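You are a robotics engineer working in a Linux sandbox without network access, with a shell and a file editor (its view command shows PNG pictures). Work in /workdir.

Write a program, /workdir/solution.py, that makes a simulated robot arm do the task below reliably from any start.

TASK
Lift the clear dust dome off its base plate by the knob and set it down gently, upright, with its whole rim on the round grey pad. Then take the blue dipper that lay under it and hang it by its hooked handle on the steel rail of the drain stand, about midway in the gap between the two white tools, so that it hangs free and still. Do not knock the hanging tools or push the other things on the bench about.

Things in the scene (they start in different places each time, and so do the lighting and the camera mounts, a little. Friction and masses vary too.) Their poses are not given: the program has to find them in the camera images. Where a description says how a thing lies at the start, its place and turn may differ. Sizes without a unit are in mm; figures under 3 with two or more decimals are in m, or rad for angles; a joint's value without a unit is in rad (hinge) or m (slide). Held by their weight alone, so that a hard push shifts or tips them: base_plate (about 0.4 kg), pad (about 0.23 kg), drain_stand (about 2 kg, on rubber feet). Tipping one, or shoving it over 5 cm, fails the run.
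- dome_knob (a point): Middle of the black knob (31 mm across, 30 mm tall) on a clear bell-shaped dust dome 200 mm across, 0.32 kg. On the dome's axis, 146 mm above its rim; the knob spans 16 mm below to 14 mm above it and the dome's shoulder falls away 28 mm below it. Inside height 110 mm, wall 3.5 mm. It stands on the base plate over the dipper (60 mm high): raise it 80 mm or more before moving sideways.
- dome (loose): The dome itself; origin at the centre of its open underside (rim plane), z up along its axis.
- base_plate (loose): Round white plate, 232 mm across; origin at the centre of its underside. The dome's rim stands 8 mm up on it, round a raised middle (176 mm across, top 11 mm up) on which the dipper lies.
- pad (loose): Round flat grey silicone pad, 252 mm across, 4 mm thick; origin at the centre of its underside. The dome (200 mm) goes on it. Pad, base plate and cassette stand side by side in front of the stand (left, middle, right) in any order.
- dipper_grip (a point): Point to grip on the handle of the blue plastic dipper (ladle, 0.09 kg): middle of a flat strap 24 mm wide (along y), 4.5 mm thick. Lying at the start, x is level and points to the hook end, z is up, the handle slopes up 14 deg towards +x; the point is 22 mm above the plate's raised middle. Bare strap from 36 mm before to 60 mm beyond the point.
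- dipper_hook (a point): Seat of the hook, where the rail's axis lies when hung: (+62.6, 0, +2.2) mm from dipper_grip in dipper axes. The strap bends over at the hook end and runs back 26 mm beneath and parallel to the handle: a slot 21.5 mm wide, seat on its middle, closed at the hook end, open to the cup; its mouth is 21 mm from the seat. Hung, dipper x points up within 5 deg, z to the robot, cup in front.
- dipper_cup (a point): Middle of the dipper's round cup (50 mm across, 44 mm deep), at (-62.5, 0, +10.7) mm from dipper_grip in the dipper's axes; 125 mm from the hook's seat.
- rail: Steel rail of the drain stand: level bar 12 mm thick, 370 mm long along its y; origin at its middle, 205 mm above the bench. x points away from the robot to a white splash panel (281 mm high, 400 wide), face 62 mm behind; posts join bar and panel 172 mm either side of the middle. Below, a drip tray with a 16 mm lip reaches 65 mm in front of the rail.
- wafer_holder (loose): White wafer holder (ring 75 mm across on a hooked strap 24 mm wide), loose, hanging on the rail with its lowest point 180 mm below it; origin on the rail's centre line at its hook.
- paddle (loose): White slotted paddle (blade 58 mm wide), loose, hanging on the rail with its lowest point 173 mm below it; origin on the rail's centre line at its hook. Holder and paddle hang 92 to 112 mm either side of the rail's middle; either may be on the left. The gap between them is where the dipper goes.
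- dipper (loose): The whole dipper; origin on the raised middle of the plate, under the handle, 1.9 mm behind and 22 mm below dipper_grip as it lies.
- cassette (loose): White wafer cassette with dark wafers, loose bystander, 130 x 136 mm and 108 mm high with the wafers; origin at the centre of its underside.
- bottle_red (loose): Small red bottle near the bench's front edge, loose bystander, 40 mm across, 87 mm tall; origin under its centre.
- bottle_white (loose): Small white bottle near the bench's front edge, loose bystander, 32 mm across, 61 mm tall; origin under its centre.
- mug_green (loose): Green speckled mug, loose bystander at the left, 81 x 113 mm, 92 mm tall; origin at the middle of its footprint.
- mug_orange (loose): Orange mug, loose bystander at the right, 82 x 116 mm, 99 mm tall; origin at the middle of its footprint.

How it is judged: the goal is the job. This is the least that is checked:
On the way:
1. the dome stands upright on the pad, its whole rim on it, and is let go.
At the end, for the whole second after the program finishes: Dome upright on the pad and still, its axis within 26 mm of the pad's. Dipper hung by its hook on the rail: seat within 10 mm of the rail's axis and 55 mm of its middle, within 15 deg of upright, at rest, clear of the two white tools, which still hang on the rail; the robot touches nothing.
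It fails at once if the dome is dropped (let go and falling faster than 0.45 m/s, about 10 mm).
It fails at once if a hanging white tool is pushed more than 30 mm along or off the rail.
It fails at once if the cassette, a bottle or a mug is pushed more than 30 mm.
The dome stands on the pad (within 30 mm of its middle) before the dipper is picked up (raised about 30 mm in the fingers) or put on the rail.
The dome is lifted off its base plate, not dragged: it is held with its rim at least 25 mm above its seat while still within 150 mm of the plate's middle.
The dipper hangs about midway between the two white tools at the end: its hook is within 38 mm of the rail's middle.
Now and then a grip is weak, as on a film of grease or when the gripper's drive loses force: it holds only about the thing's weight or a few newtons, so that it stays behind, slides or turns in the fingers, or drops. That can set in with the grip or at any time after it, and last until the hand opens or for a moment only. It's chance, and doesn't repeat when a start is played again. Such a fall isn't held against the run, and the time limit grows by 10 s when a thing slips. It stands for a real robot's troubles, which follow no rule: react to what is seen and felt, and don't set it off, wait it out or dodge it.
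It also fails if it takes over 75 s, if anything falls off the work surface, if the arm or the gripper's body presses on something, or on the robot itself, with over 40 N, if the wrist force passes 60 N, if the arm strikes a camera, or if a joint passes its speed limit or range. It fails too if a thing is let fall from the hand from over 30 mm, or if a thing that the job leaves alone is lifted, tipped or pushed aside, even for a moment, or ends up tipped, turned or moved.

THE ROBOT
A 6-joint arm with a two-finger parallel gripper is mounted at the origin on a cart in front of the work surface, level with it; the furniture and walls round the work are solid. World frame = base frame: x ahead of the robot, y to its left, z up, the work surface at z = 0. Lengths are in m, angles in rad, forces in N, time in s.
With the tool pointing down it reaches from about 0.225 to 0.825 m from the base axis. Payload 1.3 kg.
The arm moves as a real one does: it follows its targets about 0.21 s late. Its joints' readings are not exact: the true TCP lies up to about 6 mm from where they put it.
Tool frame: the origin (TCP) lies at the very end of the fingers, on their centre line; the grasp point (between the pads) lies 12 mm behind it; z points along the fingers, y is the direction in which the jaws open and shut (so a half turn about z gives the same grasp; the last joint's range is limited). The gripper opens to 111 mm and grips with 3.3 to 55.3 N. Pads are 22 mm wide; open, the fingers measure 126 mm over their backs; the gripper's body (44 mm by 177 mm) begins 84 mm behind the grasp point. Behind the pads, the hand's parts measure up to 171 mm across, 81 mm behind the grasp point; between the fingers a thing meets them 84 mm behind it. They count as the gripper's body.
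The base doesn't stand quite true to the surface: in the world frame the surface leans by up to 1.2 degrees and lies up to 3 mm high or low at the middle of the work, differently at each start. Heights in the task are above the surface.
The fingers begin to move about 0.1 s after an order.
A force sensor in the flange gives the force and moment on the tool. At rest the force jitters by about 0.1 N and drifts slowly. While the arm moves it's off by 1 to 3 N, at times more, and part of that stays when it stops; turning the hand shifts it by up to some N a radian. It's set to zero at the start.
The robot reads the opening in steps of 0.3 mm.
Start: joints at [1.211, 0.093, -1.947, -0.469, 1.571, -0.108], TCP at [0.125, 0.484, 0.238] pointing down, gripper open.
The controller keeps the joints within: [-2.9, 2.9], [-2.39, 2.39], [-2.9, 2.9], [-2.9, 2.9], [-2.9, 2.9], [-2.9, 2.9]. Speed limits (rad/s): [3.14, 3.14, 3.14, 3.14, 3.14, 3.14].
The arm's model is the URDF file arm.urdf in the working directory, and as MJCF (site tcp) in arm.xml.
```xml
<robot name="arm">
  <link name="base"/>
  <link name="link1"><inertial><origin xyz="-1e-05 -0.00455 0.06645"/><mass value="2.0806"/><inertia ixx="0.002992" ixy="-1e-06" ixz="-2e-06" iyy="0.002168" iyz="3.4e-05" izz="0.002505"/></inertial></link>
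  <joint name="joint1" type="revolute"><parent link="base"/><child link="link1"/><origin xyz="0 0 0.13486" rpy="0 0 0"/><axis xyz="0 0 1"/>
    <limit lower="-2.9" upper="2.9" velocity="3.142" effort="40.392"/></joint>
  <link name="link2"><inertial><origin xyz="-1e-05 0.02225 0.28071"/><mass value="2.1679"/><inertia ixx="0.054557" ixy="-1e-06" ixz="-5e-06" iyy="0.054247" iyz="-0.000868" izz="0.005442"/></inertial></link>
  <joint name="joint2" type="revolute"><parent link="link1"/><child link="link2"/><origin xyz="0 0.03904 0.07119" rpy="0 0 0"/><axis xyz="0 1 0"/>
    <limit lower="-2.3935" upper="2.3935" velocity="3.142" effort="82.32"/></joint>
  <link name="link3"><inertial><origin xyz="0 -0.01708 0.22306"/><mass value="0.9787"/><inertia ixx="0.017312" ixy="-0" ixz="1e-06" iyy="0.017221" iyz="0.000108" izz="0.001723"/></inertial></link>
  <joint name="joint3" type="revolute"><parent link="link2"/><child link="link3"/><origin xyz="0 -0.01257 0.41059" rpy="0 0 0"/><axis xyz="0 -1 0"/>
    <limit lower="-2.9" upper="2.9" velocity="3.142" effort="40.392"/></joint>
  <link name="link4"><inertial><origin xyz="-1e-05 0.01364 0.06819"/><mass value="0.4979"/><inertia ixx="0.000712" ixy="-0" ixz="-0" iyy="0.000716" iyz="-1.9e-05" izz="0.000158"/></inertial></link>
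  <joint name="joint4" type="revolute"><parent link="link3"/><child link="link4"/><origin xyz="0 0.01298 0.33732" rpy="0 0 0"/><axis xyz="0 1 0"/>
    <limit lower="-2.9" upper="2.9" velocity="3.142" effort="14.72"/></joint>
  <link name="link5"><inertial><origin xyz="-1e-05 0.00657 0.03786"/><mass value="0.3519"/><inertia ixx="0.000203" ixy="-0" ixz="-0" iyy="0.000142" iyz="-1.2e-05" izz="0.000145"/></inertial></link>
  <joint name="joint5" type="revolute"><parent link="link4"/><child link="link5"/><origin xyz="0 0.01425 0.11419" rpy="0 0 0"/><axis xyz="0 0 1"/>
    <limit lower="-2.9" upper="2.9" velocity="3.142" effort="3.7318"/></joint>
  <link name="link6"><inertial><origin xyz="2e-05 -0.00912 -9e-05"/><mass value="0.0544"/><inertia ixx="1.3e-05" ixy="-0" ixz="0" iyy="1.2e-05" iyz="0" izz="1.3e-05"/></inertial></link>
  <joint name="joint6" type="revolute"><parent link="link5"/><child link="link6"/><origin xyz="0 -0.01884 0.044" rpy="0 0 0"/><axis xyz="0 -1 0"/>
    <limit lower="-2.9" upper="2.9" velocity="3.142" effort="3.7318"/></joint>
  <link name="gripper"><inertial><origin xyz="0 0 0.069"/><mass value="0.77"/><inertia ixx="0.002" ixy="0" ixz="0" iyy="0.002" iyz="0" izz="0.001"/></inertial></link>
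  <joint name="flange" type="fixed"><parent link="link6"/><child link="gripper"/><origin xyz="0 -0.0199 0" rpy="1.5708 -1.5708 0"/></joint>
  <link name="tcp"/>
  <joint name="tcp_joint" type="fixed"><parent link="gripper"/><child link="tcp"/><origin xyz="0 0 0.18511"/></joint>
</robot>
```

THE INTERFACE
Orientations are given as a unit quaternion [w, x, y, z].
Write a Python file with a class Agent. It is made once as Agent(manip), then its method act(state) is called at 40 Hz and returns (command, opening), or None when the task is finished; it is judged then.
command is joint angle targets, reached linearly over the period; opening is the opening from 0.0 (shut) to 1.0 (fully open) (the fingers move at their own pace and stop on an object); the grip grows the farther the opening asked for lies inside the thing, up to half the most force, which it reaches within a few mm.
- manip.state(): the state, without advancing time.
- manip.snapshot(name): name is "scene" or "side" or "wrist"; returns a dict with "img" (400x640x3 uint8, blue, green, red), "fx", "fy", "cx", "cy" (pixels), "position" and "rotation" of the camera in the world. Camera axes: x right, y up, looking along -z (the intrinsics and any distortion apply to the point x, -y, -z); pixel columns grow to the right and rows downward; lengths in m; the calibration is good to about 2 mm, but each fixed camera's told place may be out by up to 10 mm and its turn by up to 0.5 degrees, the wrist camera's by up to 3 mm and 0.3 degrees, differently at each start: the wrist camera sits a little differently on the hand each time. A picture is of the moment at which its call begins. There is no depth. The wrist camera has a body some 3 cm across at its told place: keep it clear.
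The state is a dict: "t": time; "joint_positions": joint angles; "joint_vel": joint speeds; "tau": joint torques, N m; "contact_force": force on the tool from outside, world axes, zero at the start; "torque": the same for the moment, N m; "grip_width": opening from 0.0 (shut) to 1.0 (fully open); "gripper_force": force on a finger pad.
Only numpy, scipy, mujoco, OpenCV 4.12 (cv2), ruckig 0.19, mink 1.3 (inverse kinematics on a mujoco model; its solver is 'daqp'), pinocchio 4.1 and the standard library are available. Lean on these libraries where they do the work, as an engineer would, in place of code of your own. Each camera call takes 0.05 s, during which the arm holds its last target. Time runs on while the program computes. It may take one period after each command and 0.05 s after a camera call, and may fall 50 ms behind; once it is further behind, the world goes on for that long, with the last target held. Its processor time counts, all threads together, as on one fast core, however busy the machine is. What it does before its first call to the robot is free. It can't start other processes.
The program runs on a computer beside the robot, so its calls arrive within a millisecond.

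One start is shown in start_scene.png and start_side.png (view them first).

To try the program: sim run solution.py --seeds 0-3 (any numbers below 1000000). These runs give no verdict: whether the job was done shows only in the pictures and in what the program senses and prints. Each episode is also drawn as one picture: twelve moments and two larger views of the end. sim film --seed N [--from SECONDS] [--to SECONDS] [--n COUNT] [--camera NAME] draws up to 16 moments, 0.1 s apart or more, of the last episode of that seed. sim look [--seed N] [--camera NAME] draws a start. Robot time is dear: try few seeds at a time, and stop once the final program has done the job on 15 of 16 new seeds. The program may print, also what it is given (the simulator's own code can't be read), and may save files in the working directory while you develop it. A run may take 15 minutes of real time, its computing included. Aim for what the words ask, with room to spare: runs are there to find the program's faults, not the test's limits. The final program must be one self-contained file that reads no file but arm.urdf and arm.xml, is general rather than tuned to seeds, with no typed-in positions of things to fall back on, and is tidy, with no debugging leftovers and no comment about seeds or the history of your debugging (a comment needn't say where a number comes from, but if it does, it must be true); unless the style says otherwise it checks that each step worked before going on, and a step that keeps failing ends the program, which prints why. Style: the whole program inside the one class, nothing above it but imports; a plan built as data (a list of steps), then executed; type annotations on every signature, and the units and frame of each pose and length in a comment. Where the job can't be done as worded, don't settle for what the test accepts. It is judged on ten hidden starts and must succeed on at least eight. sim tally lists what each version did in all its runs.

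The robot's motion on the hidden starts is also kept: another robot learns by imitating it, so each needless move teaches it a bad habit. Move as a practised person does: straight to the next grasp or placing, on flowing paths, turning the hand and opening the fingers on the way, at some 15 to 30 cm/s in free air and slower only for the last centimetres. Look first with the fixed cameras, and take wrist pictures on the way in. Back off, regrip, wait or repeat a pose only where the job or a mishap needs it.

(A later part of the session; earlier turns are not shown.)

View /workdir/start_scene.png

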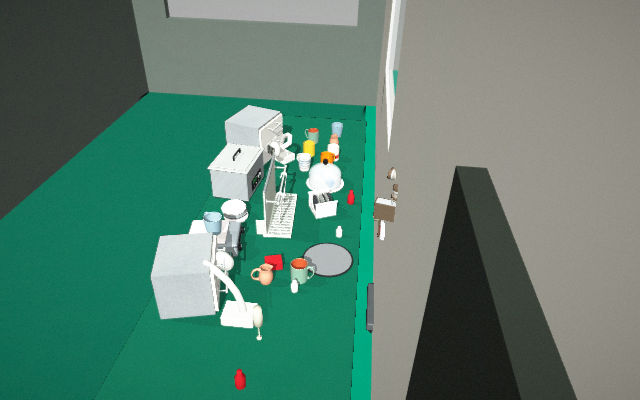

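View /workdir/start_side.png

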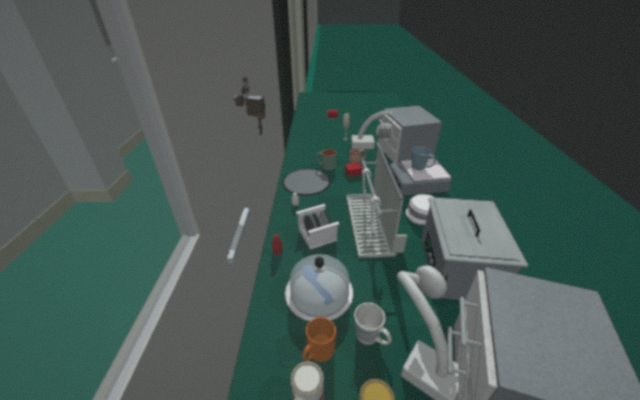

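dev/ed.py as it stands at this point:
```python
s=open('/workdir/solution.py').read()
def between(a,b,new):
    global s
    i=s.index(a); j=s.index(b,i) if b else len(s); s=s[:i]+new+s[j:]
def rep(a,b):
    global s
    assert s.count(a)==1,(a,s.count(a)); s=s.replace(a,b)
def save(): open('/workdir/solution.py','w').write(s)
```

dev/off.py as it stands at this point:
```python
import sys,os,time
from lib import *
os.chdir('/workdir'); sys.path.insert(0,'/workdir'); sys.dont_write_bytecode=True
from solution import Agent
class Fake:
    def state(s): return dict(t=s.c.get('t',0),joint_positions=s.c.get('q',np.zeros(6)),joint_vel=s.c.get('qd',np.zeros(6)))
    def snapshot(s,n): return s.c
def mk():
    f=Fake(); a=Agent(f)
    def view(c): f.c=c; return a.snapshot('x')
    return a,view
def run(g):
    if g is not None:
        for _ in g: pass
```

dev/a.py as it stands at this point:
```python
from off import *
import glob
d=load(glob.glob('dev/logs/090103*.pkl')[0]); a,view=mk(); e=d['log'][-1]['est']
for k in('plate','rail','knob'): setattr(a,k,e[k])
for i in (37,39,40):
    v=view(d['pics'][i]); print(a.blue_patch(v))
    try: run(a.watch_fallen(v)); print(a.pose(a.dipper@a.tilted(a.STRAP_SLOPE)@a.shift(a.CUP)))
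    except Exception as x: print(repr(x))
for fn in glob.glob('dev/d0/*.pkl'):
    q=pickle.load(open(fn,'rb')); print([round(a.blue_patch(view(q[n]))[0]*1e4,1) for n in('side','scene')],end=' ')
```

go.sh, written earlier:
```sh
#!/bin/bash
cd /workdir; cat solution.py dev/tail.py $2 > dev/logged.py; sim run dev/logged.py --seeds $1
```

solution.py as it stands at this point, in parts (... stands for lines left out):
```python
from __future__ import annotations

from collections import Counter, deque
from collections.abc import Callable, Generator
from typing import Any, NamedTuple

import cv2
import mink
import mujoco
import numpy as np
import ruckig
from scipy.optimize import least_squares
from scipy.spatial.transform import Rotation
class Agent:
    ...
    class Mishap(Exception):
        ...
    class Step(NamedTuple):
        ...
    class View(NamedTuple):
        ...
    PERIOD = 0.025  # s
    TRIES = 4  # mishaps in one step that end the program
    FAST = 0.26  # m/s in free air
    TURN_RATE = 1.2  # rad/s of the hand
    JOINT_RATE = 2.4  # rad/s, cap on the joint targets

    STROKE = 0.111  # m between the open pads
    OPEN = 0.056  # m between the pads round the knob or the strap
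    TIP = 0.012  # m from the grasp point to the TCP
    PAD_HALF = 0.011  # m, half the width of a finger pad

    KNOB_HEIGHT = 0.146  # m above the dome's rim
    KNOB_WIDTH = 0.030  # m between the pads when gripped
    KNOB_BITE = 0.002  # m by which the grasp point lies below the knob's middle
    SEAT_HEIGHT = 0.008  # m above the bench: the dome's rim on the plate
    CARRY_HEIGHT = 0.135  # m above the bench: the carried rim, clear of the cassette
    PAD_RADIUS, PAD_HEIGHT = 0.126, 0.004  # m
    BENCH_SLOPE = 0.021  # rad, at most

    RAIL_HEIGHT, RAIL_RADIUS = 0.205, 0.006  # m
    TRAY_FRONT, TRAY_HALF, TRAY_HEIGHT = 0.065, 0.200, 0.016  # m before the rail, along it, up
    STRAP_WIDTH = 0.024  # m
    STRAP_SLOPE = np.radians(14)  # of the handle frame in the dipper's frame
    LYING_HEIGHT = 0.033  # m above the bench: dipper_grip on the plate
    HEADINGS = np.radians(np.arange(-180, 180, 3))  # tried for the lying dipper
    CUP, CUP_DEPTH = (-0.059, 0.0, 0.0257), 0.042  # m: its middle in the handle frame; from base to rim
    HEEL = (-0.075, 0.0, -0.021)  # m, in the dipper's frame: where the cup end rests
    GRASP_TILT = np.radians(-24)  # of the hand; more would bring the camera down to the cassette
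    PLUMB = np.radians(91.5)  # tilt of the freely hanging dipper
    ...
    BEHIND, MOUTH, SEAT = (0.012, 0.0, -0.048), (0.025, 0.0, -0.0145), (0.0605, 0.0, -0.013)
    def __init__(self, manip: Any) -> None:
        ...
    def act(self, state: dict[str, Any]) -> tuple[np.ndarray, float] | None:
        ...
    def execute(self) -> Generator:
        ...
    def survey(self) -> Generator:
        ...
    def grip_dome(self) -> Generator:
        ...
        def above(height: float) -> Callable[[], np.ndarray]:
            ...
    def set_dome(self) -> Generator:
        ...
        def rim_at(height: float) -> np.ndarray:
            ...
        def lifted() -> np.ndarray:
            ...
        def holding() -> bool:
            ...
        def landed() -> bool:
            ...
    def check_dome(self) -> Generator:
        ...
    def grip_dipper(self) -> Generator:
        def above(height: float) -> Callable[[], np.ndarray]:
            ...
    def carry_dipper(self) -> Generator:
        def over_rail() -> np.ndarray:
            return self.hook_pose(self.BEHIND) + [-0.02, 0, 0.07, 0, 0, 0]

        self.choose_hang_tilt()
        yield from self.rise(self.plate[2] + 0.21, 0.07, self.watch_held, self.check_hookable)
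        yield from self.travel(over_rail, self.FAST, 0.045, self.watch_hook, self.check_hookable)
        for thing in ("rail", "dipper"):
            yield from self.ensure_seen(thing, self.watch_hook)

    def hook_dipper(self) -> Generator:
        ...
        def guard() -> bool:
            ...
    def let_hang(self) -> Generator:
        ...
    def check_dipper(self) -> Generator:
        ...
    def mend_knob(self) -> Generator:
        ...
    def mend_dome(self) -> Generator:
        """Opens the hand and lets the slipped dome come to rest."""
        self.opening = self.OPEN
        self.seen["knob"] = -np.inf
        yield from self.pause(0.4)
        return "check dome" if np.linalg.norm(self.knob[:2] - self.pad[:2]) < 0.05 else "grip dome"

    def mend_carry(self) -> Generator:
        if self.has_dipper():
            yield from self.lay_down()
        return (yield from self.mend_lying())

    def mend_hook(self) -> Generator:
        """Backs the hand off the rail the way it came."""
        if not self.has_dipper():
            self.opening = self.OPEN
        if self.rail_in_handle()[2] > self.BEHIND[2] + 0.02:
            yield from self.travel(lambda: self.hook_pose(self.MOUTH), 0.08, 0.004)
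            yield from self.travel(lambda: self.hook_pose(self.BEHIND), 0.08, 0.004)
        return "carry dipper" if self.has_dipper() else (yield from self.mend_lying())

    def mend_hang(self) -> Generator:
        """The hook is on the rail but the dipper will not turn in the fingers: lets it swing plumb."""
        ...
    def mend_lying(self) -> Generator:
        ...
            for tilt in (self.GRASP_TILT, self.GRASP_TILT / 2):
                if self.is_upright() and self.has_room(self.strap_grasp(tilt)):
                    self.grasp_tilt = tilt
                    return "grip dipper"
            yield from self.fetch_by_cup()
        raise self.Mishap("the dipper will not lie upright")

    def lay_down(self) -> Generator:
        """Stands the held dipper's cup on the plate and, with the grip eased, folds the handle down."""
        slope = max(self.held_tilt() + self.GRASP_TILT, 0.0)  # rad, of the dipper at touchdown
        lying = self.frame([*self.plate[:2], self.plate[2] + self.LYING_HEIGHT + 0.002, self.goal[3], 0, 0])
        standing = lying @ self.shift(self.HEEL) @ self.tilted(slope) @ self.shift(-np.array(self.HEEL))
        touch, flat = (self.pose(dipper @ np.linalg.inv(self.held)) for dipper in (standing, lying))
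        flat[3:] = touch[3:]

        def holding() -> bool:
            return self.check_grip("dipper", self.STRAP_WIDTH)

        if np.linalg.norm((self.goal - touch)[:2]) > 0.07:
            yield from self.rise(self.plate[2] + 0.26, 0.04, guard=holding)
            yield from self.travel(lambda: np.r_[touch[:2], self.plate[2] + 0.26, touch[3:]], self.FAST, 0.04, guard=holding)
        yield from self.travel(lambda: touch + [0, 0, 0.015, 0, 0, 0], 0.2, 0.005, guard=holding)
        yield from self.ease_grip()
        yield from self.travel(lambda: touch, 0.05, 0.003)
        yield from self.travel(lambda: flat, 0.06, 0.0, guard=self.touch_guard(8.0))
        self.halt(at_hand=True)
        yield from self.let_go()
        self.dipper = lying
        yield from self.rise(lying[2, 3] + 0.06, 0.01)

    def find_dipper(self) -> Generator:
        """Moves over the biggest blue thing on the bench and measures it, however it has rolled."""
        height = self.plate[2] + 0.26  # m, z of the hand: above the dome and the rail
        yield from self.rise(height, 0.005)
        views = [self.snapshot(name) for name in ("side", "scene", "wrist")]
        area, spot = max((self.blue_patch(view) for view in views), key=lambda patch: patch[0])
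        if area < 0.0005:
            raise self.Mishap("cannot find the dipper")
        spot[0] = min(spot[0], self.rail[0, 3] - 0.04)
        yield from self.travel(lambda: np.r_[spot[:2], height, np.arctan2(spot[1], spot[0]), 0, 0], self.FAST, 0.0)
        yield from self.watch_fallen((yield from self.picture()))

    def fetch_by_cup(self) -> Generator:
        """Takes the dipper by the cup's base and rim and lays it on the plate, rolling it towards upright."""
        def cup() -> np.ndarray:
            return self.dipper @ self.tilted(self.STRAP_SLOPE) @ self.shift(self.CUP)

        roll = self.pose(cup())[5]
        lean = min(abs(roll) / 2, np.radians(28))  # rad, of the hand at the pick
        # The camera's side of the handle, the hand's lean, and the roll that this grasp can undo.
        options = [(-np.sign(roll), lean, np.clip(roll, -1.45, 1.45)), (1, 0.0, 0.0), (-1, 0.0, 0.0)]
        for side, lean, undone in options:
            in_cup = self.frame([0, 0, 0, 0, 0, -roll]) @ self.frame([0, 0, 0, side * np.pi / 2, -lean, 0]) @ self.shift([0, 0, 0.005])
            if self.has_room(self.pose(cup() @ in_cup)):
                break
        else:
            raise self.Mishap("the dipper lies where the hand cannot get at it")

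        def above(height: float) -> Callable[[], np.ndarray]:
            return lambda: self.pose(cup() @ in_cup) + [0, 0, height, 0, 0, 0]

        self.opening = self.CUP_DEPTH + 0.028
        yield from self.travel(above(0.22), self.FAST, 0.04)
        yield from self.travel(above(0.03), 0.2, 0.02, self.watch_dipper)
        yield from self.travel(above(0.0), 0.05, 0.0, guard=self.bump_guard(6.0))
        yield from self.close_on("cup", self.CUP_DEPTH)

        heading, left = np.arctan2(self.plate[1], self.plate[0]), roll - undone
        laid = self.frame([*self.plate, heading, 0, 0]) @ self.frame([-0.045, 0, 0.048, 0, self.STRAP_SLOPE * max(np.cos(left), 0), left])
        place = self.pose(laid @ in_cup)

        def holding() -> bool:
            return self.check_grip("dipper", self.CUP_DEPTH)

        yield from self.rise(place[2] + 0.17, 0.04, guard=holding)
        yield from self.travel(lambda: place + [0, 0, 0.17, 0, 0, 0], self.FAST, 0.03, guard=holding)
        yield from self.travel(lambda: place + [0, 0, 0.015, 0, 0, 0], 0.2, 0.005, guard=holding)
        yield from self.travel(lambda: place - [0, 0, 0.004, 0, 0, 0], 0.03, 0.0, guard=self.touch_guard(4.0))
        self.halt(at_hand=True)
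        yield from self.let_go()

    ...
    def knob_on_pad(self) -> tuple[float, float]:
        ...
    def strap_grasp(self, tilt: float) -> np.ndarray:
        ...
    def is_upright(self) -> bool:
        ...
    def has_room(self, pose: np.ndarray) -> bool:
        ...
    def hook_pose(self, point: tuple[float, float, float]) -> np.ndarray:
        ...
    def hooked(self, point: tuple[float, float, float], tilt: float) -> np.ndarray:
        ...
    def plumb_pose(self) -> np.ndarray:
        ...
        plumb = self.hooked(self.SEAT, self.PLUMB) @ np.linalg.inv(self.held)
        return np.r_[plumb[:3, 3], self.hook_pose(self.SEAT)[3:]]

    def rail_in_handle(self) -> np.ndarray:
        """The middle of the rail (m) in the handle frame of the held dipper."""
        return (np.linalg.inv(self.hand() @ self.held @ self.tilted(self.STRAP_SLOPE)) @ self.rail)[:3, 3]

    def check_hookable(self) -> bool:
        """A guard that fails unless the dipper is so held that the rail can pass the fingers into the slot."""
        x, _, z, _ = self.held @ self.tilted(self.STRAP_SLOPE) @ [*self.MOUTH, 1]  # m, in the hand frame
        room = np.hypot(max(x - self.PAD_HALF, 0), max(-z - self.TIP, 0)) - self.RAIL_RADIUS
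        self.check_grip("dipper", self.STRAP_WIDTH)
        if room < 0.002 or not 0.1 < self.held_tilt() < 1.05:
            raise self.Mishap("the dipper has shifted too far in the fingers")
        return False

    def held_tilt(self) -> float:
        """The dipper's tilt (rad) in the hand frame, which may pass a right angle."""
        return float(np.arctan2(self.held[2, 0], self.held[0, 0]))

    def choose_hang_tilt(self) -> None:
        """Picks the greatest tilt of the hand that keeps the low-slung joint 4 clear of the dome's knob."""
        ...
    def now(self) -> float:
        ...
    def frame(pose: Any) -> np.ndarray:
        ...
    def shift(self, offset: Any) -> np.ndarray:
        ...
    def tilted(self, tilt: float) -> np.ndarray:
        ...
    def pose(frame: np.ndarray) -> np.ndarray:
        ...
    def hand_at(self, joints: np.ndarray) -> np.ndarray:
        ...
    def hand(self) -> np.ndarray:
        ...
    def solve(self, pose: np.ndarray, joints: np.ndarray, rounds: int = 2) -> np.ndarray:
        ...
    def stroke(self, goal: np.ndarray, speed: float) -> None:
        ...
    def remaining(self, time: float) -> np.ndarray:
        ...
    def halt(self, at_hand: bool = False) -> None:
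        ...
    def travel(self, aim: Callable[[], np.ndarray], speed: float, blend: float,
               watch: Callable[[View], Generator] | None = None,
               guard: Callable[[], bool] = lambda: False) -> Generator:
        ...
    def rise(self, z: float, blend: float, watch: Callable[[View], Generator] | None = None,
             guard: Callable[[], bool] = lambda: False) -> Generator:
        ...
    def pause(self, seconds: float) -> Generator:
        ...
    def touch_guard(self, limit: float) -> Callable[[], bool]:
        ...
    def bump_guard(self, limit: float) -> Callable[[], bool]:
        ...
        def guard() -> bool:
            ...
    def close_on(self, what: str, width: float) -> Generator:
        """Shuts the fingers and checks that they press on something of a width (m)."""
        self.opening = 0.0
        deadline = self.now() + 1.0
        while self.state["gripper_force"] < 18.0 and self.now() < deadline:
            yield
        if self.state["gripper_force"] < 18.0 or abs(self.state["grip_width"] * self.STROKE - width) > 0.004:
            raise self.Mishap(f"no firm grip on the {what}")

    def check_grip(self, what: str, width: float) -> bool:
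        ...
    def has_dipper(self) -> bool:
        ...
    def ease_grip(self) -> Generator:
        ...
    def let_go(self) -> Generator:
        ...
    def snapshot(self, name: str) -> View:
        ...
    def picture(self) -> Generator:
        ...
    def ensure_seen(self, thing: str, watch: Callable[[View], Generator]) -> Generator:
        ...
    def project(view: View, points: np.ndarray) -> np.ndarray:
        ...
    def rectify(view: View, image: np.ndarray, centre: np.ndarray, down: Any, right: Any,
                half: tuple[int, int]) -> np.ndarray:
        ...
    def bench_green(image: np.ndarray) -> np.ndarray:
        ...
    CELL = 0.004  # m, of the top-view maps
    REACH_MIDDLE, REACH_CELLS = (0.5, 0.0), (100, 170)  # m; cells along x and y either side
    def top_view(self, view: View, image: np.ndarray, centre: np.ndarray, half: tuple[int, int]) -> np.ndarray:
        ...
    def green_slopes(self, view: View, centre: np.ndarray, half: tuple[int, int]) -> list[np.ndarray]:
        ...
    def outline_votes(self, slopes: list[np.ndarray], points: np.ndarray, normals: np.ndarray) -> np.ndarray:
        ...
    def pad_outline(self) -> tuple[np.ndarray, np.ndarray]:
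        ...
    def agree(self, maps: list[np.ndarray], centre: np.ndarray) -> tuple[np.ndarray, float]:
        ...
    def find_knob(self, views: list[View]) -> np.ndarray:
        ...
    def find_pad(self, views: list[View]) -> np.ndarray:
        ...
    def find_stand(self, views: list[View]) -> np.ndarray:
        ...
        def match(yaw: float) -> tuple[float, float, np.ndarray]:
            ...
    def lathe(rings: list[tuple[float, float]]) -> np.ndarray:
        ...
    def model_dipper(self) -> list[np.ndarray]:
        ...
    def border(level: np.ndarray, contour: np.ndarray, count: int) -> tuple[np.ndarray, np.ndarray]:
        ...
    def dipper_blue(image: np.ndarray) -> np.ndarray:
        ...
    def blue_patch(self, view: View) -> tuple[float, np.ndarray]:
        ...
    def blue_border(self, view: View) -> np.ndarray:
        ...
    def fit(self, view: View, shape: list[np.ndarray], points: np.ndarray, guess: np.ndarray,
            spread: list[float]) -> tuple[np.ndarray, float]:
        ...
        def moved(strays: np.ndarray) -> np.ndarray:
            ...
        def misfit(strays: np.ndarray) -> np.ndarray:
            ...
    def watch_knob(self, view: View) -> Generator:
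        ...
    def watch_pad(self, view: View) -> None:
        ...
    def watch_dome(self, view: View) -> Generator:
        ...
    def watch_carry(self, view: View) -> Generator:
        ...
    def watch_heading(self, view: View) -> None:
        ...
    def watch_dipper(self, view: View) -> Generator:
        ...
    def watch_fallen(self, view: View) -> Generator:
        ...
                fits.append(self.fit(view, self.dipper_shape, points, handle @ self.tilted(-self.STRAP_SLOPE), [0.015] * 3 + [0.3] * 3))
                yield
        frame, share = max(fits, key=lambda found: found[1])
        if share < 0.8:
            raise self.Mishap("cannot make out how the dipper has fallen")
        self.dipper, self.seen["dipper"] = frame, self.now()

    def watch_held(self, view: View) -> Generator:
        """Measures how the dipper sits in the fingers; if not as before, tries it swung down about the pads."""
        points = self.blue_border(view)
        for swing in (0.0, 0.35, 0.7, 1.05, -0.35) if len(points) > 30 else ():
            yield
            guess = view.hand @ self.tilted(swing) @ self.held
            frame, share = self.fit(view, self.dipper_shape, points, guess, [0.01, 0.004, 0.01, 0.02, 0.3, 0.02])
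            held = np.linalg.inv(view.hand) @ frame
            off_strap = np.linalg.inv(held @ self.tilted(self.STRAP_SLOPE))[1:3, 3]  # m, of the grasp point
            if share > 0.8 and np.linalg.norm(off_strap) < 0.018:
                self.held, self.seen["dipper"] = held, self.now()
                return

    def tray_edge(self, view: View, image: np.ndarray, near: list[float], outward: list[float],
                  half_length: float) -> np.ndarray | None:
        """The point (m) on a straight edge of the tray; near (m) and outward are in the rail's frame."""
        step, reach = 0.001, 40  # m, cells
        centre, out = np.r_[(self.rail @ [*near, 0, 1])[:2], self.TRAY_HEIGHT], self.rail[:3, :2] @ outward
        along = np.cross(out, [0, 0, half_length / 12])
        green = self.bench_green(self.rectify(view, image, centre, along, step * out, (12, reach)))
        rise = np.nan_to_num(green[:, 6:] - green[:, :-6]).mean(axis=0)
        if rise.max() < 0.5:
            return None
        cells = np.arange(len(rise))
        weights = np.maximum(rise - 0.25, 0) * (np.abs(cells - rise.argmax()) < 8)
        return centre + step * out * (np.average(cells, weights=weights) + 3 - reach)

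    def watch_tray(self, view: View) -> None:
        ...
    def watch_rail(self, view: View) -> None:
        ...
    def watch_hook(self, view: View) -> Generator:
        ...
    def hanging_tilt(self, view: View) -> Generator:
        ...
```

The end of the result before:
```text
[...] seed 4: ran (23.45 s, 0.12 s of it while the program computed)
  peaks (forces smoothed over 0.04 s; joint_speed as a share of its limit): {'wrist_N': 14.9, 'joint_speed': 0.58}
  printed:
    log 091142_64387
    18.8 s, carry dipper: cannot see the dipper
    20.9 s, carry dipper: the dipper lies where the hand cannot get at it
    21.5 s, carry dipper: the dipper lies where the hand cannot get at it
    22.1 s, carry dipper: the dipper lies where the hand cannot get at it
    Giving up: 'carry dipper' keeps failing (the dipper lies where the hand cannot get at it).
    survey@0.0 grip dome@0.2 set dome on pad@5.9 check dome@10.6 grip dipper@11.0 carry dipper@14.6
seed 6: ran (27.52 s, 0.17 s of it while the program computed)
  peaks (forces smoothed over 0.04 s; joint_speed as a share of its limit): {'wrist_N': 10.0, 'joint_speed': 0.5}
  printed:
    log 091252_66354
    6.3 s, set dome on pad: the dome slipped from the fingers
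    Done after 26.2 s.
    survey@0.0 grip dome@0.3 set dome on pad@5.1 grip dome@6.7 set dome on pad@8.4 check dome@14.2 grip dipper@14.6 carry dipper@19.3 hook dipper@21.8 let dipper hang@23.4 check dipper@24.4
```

```bash
cd /workdir/dev; python3 rep.py 091142 16 23 >/dev/null; cp o.png o3.png; python3 rep.py 090958 14 29 | tail -32; cd ..; sim film --seed 2 --from 14.5 --to 24 --n 12 --camera side
```

View /workdir/dev/o.png

View /workdir/dev/o2.png

View /workdir/dev/o3.png

```text
11.07 grip dipper    hand[ 0.455  0.088  0.212  0.354 -0.092] ---- dip[ 0.5537 -0.3026  0.0281  0.     -0.      0.    ]
11.59 grip dipper    hand[ 0.489 -0.043  0.208  0.233 -0.201] ---- dip[ 0.5537 -0.3026  0.0281  0.     -0.      0.    ]
11.87 grip dipper    hand[ 0.506 -0.112  0.206  0.17  -0.258] -d-- dip[ 0.5544 -0.3013  0.0259  0.0139  0.0011  0.006 ]
12.14 grip dipper    hand[ 0.524 -0.181  0.204  0.108 -0.315] -d-- dip[ 0.5543 -0.3004  0.0258  0.01   -0.0045  0.0154]
12.42 grip dipper    hand[ 0.542 -0.248  0.2    0.055 -0.371] -d-- dip[ 0.554  -0.299   0.0255  0.0085 -0.007   0.0052]
12.69 grip dipper    hand[ 0.549 -0.296  0.185  0.007 -0.407] -d-- dip[ 0.554  -0.2975  0.0263  0.0107 -0.0029  0.008 ]
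12.97 grip dipper    hand[ 0.558 -0.297  0.139  0.013 -0.411] -d-- dip[ 0.555  -0.2969  0.0273  0.012  -0.0037  0.0127]
13.24 grip dipper    hand[ 0.557 -0.299  0.094  0.009 -0.412] -d-- dip[ 0.5555 -0.2971  0.0282  0.0106 -0.0018  0.0109]
13.52 grip dipper    hand[ 0.557 -0.296  0.058  0.014 -0.416] -d-- dip[ 0.5556 -0.2972  0.0286  0.011  -0.0029  0.0069]
14.04 carry dipper   hand[ 0.556 -0.296  0.032  0.014 -0.418] -d-- held[ 0.0007 -0.0021  0.4223] rail [0.6928 0.1152 0.205  0.1047] inhook[0.1802 0.1309]
14.32 carry dipper   hand[ 0.557 -0.296  0.032  0.013 -0.418] -d-- held[ 0.0008 -0.0021  0.4235] rail [0.6928 0.1152 0.205  0.1047] inhook[0.18   0.1311]
14.59 carry dipper   hand[ 0.552 -0.295  0.056  0.013 -0.433] -d-- held[ 0.0007 -0.0024  0.4231] rail [0.6928 0.1152 0.205  0.1047] inhook[0.1747 0.1063]
15.12 carry dipper   hand[ 0.554 -0.292  0.176  0.012 -0.402] ---- held[ 0.0007 -0.0024  0.4231] rail [0.6928 0.1152 0.205  0.1047] inhook[ 0.1445 -0.0139]
15.64 carry dipper   hand[ 0.574 -0.189  0.221  0.033 -0.083] ---- held[ 0.0007 -0.0024  0.4231] rail [0.6928 0.1152 0.205  0.1047] inhook[ 0.0994 -0.0838]
15.92 carry dipper   hand[ 0.586 -0.121  0.232  0.049  0.12 ] ---- held[ 0.0007 -0.0024  0.4231] rail [0.6928 0.1152 0.205  0.1047] inhook[ 0.0674 -0.0995]
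16.19 carry dipper   hand[ 0.599 -0.052  0.243  0.066  0.33 ] ---- held[ 0.0007 -0.0024  0.4231] rail [0.6928 0.1152 0.205  0.1047] inhook[ 0.0282 -0.1049]
16.47 carry dipper   hand[0.61  0.016 0.259 0.084 0.547] ---- held[ 0.0007 -0.0024  0.4231] rail [0.6928 0.1152 0.205  0.1047] inhook[-0.0164 -0.0998]
16.69 carry dipper   hand[0.618 0.063 0.266 0.076 0.698] ---- held[ 0.0007 -0.0024  0.4231] rail [0.6928 0.1152 0.205  0.1047] inhook[-0.0422 -0.0863]
16.89 carry dipper   hand[0.621 0.101 0.272 0.094 0.78 ] --tr held[ 0.0007 -0.0024  0.4231] rail [0.6887 0.0773 0.2045 0.0827] inhook[-0.0582 -0.07  ]
17.09 carry dipper   hand[0.623 0.106 0.272 0.103 0.802] ---r held[ 0.0007 -0.0024  0.4231] rail [0.6883 0.0773 0.2045 0.0827] inhook[-0.0603 -0.0668]
17.29 carry dipper   hand[0.622 0.11  0.27  0.101 0.803] ---r held[ 0.0007 -0.0024  0.4231] rail [0.6883 0.0773 0.2045 0.0827] inhook[-0.0581 -0.0665]
17.49 carry dipper   hand[0.622 0.111 0.269 0.1   0.803] ---r held[ 0.0007 -0.0024  0.4231] rail [0.6883 0.0773 0.2045 0.0827] inhook[-0.0572 -0.0664]
17.69 carry dipper   hand[0.622 0.111 0.269 0.1   0.803] ---r held[ 0.0007 -0.0024  0.4231] rail [0.6883 0.0773 0.2045 0.0827] inhook[-0.057  -0.0665]
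17.89 carry dipper   hand[0.622 0.111 0.269 0.099 0.803] ---r held[ 0.0007 -0.0024  0.4231] rail [0.6883 0.0773 0.2045 0.0827] inhook[-0.057  -0.0665]
18.09 carry dipper   hand[0.622 0.111 0.269 0.099 0.803] ---r held[ 0.0007 -0.0024  0.4231] rail [0.6883 0.0773 0.2045 0.0827] inhook[-0.057  -0.0665]
18.29 carry dipper   hand[0.622 0.111 0.269 0.099 0.803] ---r held[ 0.0007 -0.0024  0.4231] rail [0.6883 0.0773 0.2045 0.0827] inhook[-0.057  -0.0665]
23.79 carry dipper   hand[ 0.561 -0.312  0.055  0.095 -0.418] ---- held[ 0.0007 -0.0024  0.4231] rail [0.6883 0.0773 0.2045 0.0827] inhook[0.211  0.1226]
25.12 carry dipper   hand[ 0.561 -0.308  0.229  0.087 -0.412] ---- held[ 0.0007 -0.0024  0.4231] rail [0.6883 0.0773 0.2045 0.0827] inhook[ 0.1591 -0.0528]
26.67 carry dipper   hand[ 0.307 -0.312  0.261 -0.758 -0.021] ---- held[ 0.0007 -0.0024  0.4231] rail [0.6883 0.0773 0.2045 0.0827] inhook[-0.0236 -0.0501]
27.24 carry dipper   hand[ 0.293 -0.306  0.255 -0.809  0.001] ---- held[ 0.0007 -0.0024  0.4231] rail [0.6883 0.0773 0.2045 0.0827] inhook[-0.0374 -0.0429]
27.42 carry dipper   hand[ 0.293 -0.306  0.255 -0.808  0.   ] ---- held[ 0.0007 -0.0024  0.4231] rail [0.6883 0.0773 0.2045 0.0827] inhook[-0.0358 -0.0421]
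28.47 carry dipper   hand[ 0.234 -0.202  0.257 -0.707  0.006] ---- held[ 0.0007 -0.0024  0.4231] rail [0.6883 0.0773 0.2045 0.0827] inhook[ 0.0947 -0.1459]
picture: /workdir/pics/part_3_2.png
```

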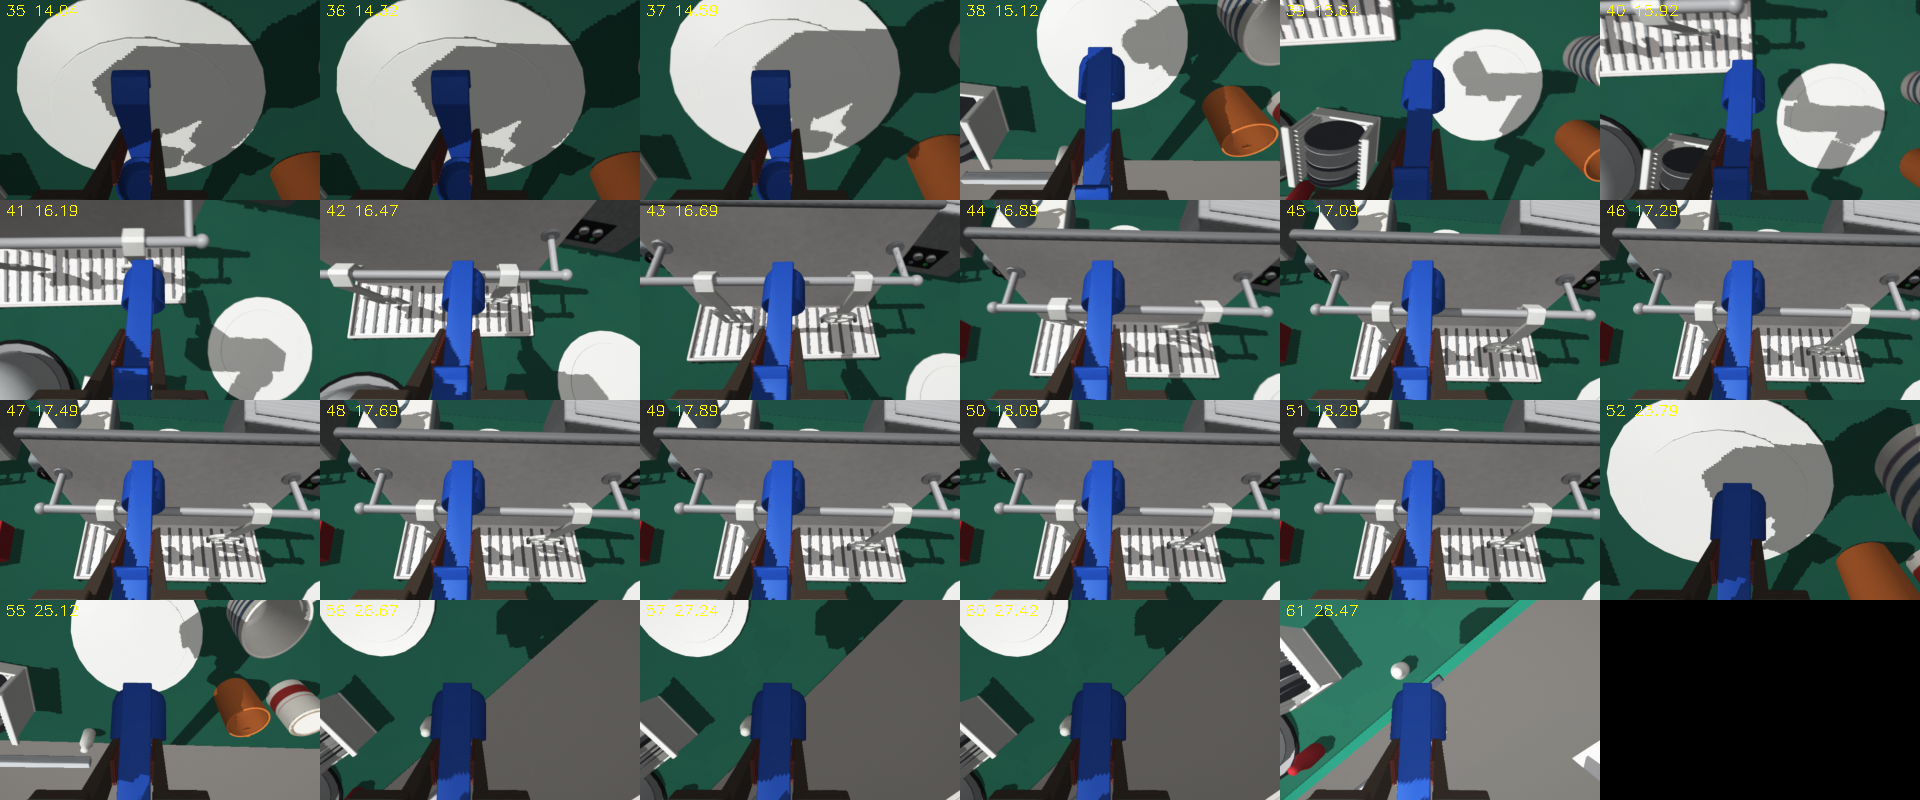

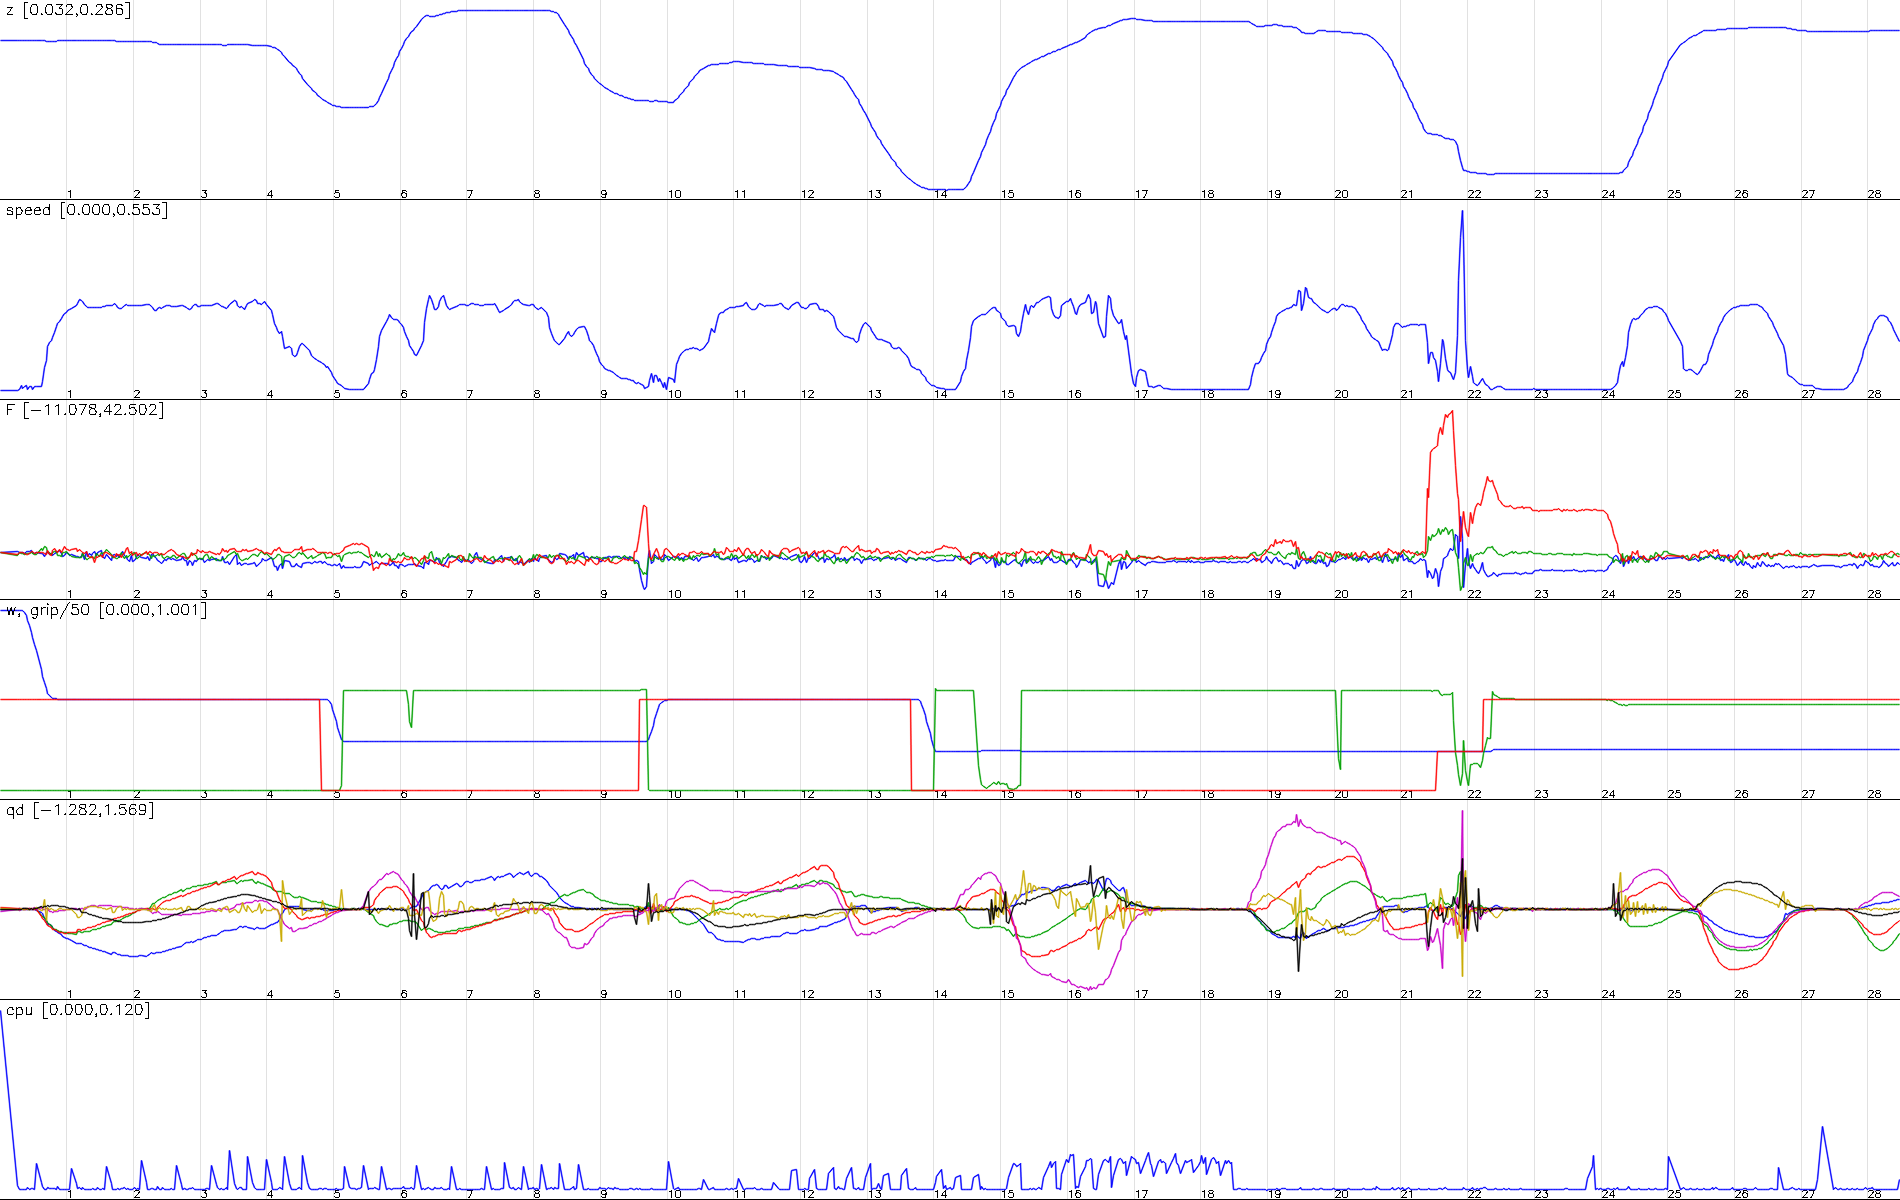

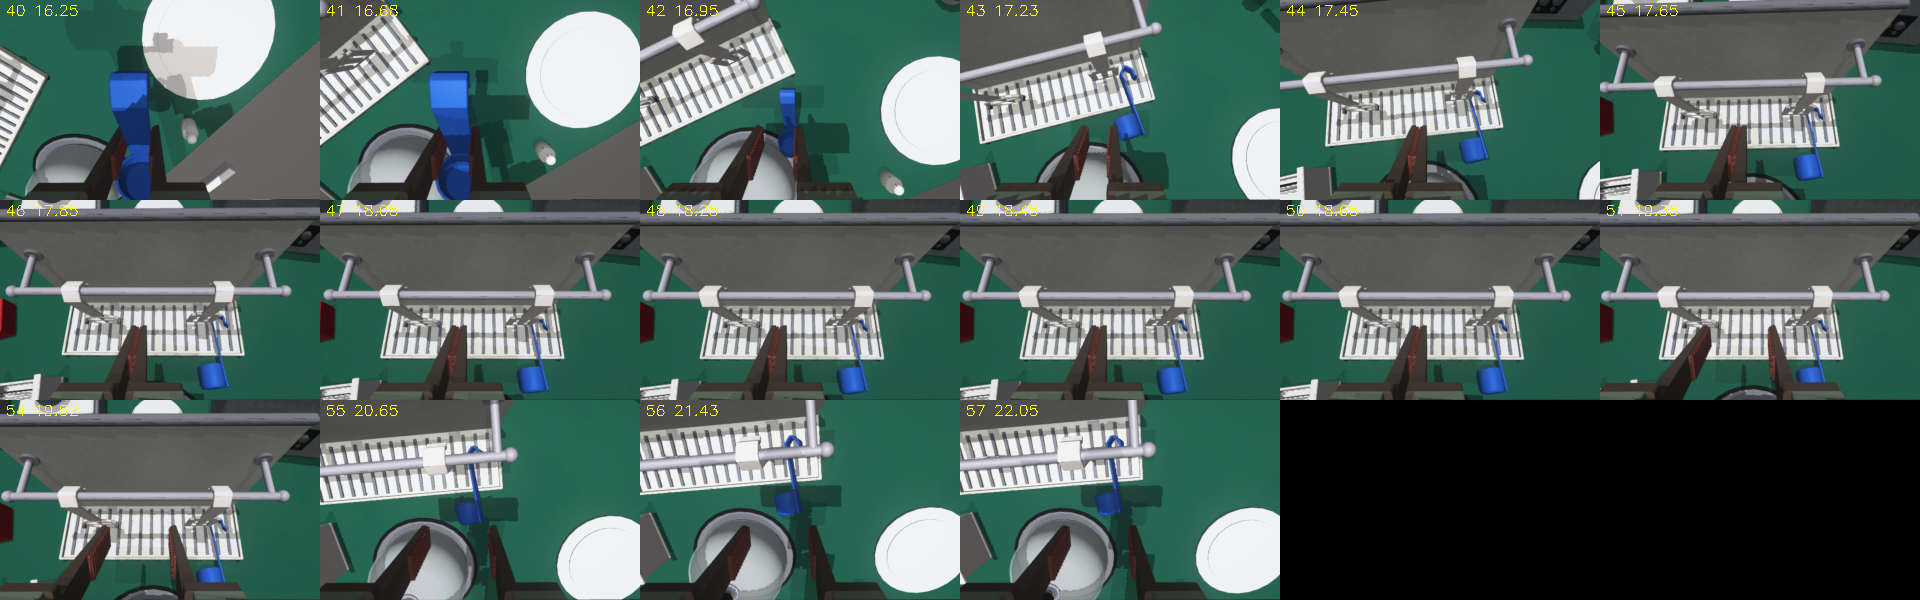

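```bash
cd /workdir/dev; python3 - <<'E'
from ed import *
between("    def watch_held(","    def tray_edge(",'''    def fit_held(self, view: View, guesses: list[np.ndarray]) -> Generator:
        """Measures how the dipper sits in the fingers, trying frames (in the hand frame) until one fits."""
        points = self.blue_border(view)
        for guess in guesses if len(points) > 30 else ():
            yield
            frame, share = self.fit(view, self.dipper_shape, points, view.hand @ guess, [0.01, 0.004, 0.01, 0.02, 0.3, 0.02])
            held = np.linalg.inv(view.hand) @ frame
            off_strap = np.linalg.inv(held @ self.tilted(self.STRAP_SLOPE))[1:3, 3]  # m, of the grasp point
            if share > 0.8 and np.linalg.norm(off_strap) < 0.018:
                self.held = held
                return
        raise self.Mishap("the dipper is not where it was in the fingers")

    def watch_held(self, view: View) -> Generator:
        yield from self.fit_held(view, [self.held, self.tilted(0.35) @ self.held])

    def search_held(self) -> Generator:
        """Measures a dipper that may have swung and slid any distance in the fingers."""
        anywhere = [self.tilted(tilt + self.STRAP_SLOPE) @ self.shift([-slide, self.held[1, 3], 0]) @ self.tilted(-self.STRAP_SLOPE)
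                    for slide in (0.0, 0.025, 0.05) for tilt in np.arange(0.1, 2.6, 0.35)]
        yield from self.fit_held((yield from self.picture()), [self.held] + anywhere)

''')
rep('''        for thing in ("rail", "dipper"):
            yield from self.ensure_seen(thing, self.watch_hook)
''','''        yield from self.ensure_seen("rail", self.watch_hook)
''')
between("    def mend_carry(","    def mend_hook(",'''    def mend_carry(self) -> Generator:
        """Goes on with a shifted dipper if it can still be hooked, else lays it down for a fresh grip."""
        yield from self.pause(0.4)
        if self.has_dipper():
            yield from self.search_held()
            if self.can_hook() and self.state["gripper_force"] > self.FIRM:
                return "carry dipper"
            yield from self.lay_down()
        return (yield from self.mend_lying())

''')
rep('''        return "carry dipper" if self.has_dipper() else (yield from self.mend_lying())
''','''        return (yield from self.mend_carry())
''')
between("    def lay_down(","    def find_dipper(",'''    def lay_down(self) -> Generator:
        """Stands the held dipper's cup on the plate and, with the grip eased, folds the handle down."""
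        def holding() -> bool:
            return self.check_grip("dipper", self.STRAP_WIDTH)

        far = np.linalg.norm(self.goal[:2] - self.plate[:2]) > 0.07
        over = np.r_[self.plate + [0, 0, 0.31 if far else 0.19], self.goal[3], self.GRASP_TILT, 0]
        yield from self.rise(over[2], 0.03, guard=holding)
        yield from self.travel(lambda: over, self.FAST, 0.0, guard=holding)
        yield from self.search_held()

        top = self.plate[2] + self.PLATE_HEIGHT  # m, z
        slid = np.clip(np.linalg.inv(self.held)[0, 3], 0, 0.03)  # m, of the pads towards the hook
        lying = self.frame([*self.plate[:2], self.plate[2] + self.LYING_HEIGHT, over[3], 0, 0]) @ self.shift([-slid, 0, 0])

        def standing(slope: float) -> np.ndarray:
            """Hand pose with the dipper on its heel at a slope (rad)."""
            dipper = lying @ self.shift(self.HEEL) @ self.tilted(slope) @ self.shift(-np.array(self.HEEL))
            dipper[2, 3] = top - (np.vstack(self.dipper_shape) @ dipper[2, :3]).min()
            return np.r_[(dipper @ np.linalg.inv(self.held))[:3, 3], over[3:]]

        first = self.held_tilt() + self.GRASP_TILT
        yield from self.travel(lambda: standing(first) + [0, 0, 0.015, 0, 0, 0], 0.15, 0.003, guard=holding)
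        yield from self.ease_grip()
        pressed = self.touch_guard(12.0)
        for slope in np.linspace(first, 0, 6):
            if (yield from self.travel(lambda: standing(slope), 0.06, 0.004 if slope else 0.0, guard=pressed)):
                break
        self.halt(at_hand=True)
        yield from self.let_go()
        self.dipper = lying
        yield from self.rise(lying[2, 3] + 0.06, 0.01)

''')
between("        roll = self.pose(cup())[5]","        heading, left =",'''        roll = self.pose(cup())[5]
        # Out from under the rail before lifting: a pose change.
        ahead = (np.linalg.inv(self.rail) @ self.dipper)[0]
        back = np.r_[-self.rail[:3, 0] * max((np.vstack(self.dipper_shape) @ ahead[:3]).max() + ahead[3] + 0.03, 0), 0, 0, 0]
        # The camera's side of the handle, the hand's lean to it (rad), and the roll that this grasp can undo.
        options = [(-np.sign(roll), min(abs(roll) / 2, 0.49), np.clip(roll, -1.45, 1.45)), (1, 0.0, 0.0), (-1, 0.0, 0.0)]
        for skew, (side, lean, undone) in product((0.0, 0.33), options):  # skew (rad) leans the hand away from the hook
            in_cup = self.frame([0, 0, 0, 0, 0, -roll]) @ self.frame([0, 0, 0, side * np.pi / 2, -lean, 0]) @ self.shift([0, 0, 0.005])
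            grasp = self.frame([0, 0, 0, 0, 0, -roll]) @ self.frame([0, 0, 0.015 * skew, 0, skew, roll]) @ in_cup
            if self.has_room(self.pose(cup() @ grasp)) and self.has_room(self.pose(cup() @ grasp) + back + [0, 0, 0.03, 0, 0, 0]):
                break
        else:
            raise self.Mishap("the dipper lies where the hand cannot get at it")

        def above(height: float) -> Callable[[], np.ndarray]:
            return lambda: self.pose(cup() @ grasp) + [0, 0, height, 0, 0, 0]

        self.opening = self.CUP_DEPTH + 0.03
        yield from self.travel(above(0.24), self.FAST, 0.02)
        yield from self.travel(above(0.03), 0.2, 0.02, self.watch_dipper)
        yield from self.travel(above(0.0), 0.05, 0.0, guard=self.bump_guard(6.0))
        yield from self.close_on("cup", self.CUP_DEPTH)
        yield from self.travel(lambda: above(0.03)() + back, 0.1, 0.015)

''')
between("    def check_hookable(","    def held_tilt(",'''    def can_hook(self) -> bool:
        """Whether the dipper is so held that the rail can pass the fingers into the slot."""
        x, _, z, _ = self.held @ self.tilted(self.STRAP_SLOPE) @ [*self.MOUTH, 1]  # m, in the hand frame
        room = np.hypot(max(x - self.PAD_HALF, 0), max(-z - self.TIP, 0)) - self.RAIL_RADIUS
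        return room > 0.002 and 0.1 < self.held_tilt() < 1.05

    def check_hookable(self) -> bool:
        """A guard that fails once the dipper is lost or can no longer be hooked."""
        self.check_grip("dipper", self.STRAP_WIDTH)
        if not self.can_hook():
            raise self.Mishap("the dipper has shifted too far in the fingers")
        return False

''')
import ed
ed.s=ed.s.replace('self.state["gripper_force"] < 18.0','self.state["gripper_force"] < self.FIRM')
rep("    TIP = 0.012","    FIRM = 18.0  # N on a pad in a sound grip, at least\n    TIP = 0.012")
rep("    SEAT_HEIGHT =","    PLATE_HEIGHT = 0.011  # m above the bench: the plate's raised middle\n    SEAT_HEIGHT =")
rep("from typing","from itertools import product\nfrom typing")
save()
E
cat > a.py <<'E'
from off import *
import glob
d=load(glob.glob('dev/logs/090958*.pkl')[0]); a,view=mk()
for i in (38,39,41,45):
    a.held=d['pics'][37]['est']['held']; v=view(d['pics'][i])
    def pic():
        yield
        return v
    a.picture=pic; n=0
    try:
        for _ in a.search_held(): n+=1
        print(i,n,np.degrees(a.held_tilt()),np.linalg.inv(a.held@a.tilted(a.STRAP_SLOPE))[:3,3])
    except Exception as x: print(i,repr(x))
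E
python3 a.py
inj(){ (cat inj_drop.py; echo "STEP='$2';DELAY=$3;DUR=$4;W=$5") > inj.py; ./go.sh $1 dev/inj.py | grep -v "drawn\|^1 run"; }
inj 2 "carry dipper" 0.3 0.8 0.02396; inj 4 "carry dipper" 2.0 0.35 0.03
```

```text
38 Mishap('the dipper is not where it was in the fingers')
39 Mishap('the dipper is not where it was in the fingers')
41 Mishap('the dipper is not where it was in the fingers')
45 Mishap('the dipper is not where it was in the fingers')
seed 2: ran (20.6 s, 0.12 s of it while the program computed)
  peaks (forces smoothed over 0.04 s; joint_speed as a share of its limit): {'wrist_N': 8.46, 'joint_speed': 0.24}
  printed:
    log 091524_26858
    16.0 s, carry dipper: the dipper is not where it was in the fingers
    17.1 s, carry dipper: the dipper is not where it was in the fingers
    18.2 s, carry dipper: the dipper is not where it was in the fingers
    19.3 s, carry dipper: the dipper is not where it was in the fingers
    Giving up: 'carry dipper' keeps failing (the dipper is not where it was in the fingers).
    survey@0.0 grip dome@0.2 set dome on pad@5.6 check dome@10.4 grip dipper@10.9 carry dipper@14.8
seed 4: ran (22.71 s, 0.13 s of it while the program computed)
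  peaks (forces smoothed over 0.04 s; joint_speed as a share of its limit): {'wrist_N': 16.27, 'joint_speed': 0.46}
  printed:
    log 091634_64387
    17.1 s, carry dipper: the dipper is not where it was in the fingers
    19.4 s, carry dipper: the dipper lies where the hand cannot get at it
    20.4 s, carry dipper: the dipper lies where the hand cannot get at it
    21.4 s, carry dipper: the dipper lies where the hand cannot get at it
    Giving up: 'carry dipper' keeps failing (the dipper lies where the hand cannot get at it).
    survey@0.0 grip dome@0.3 set dome on pad@5.9 check dome@10.6 grip dipper@11.1 carry dipper@14.7
```

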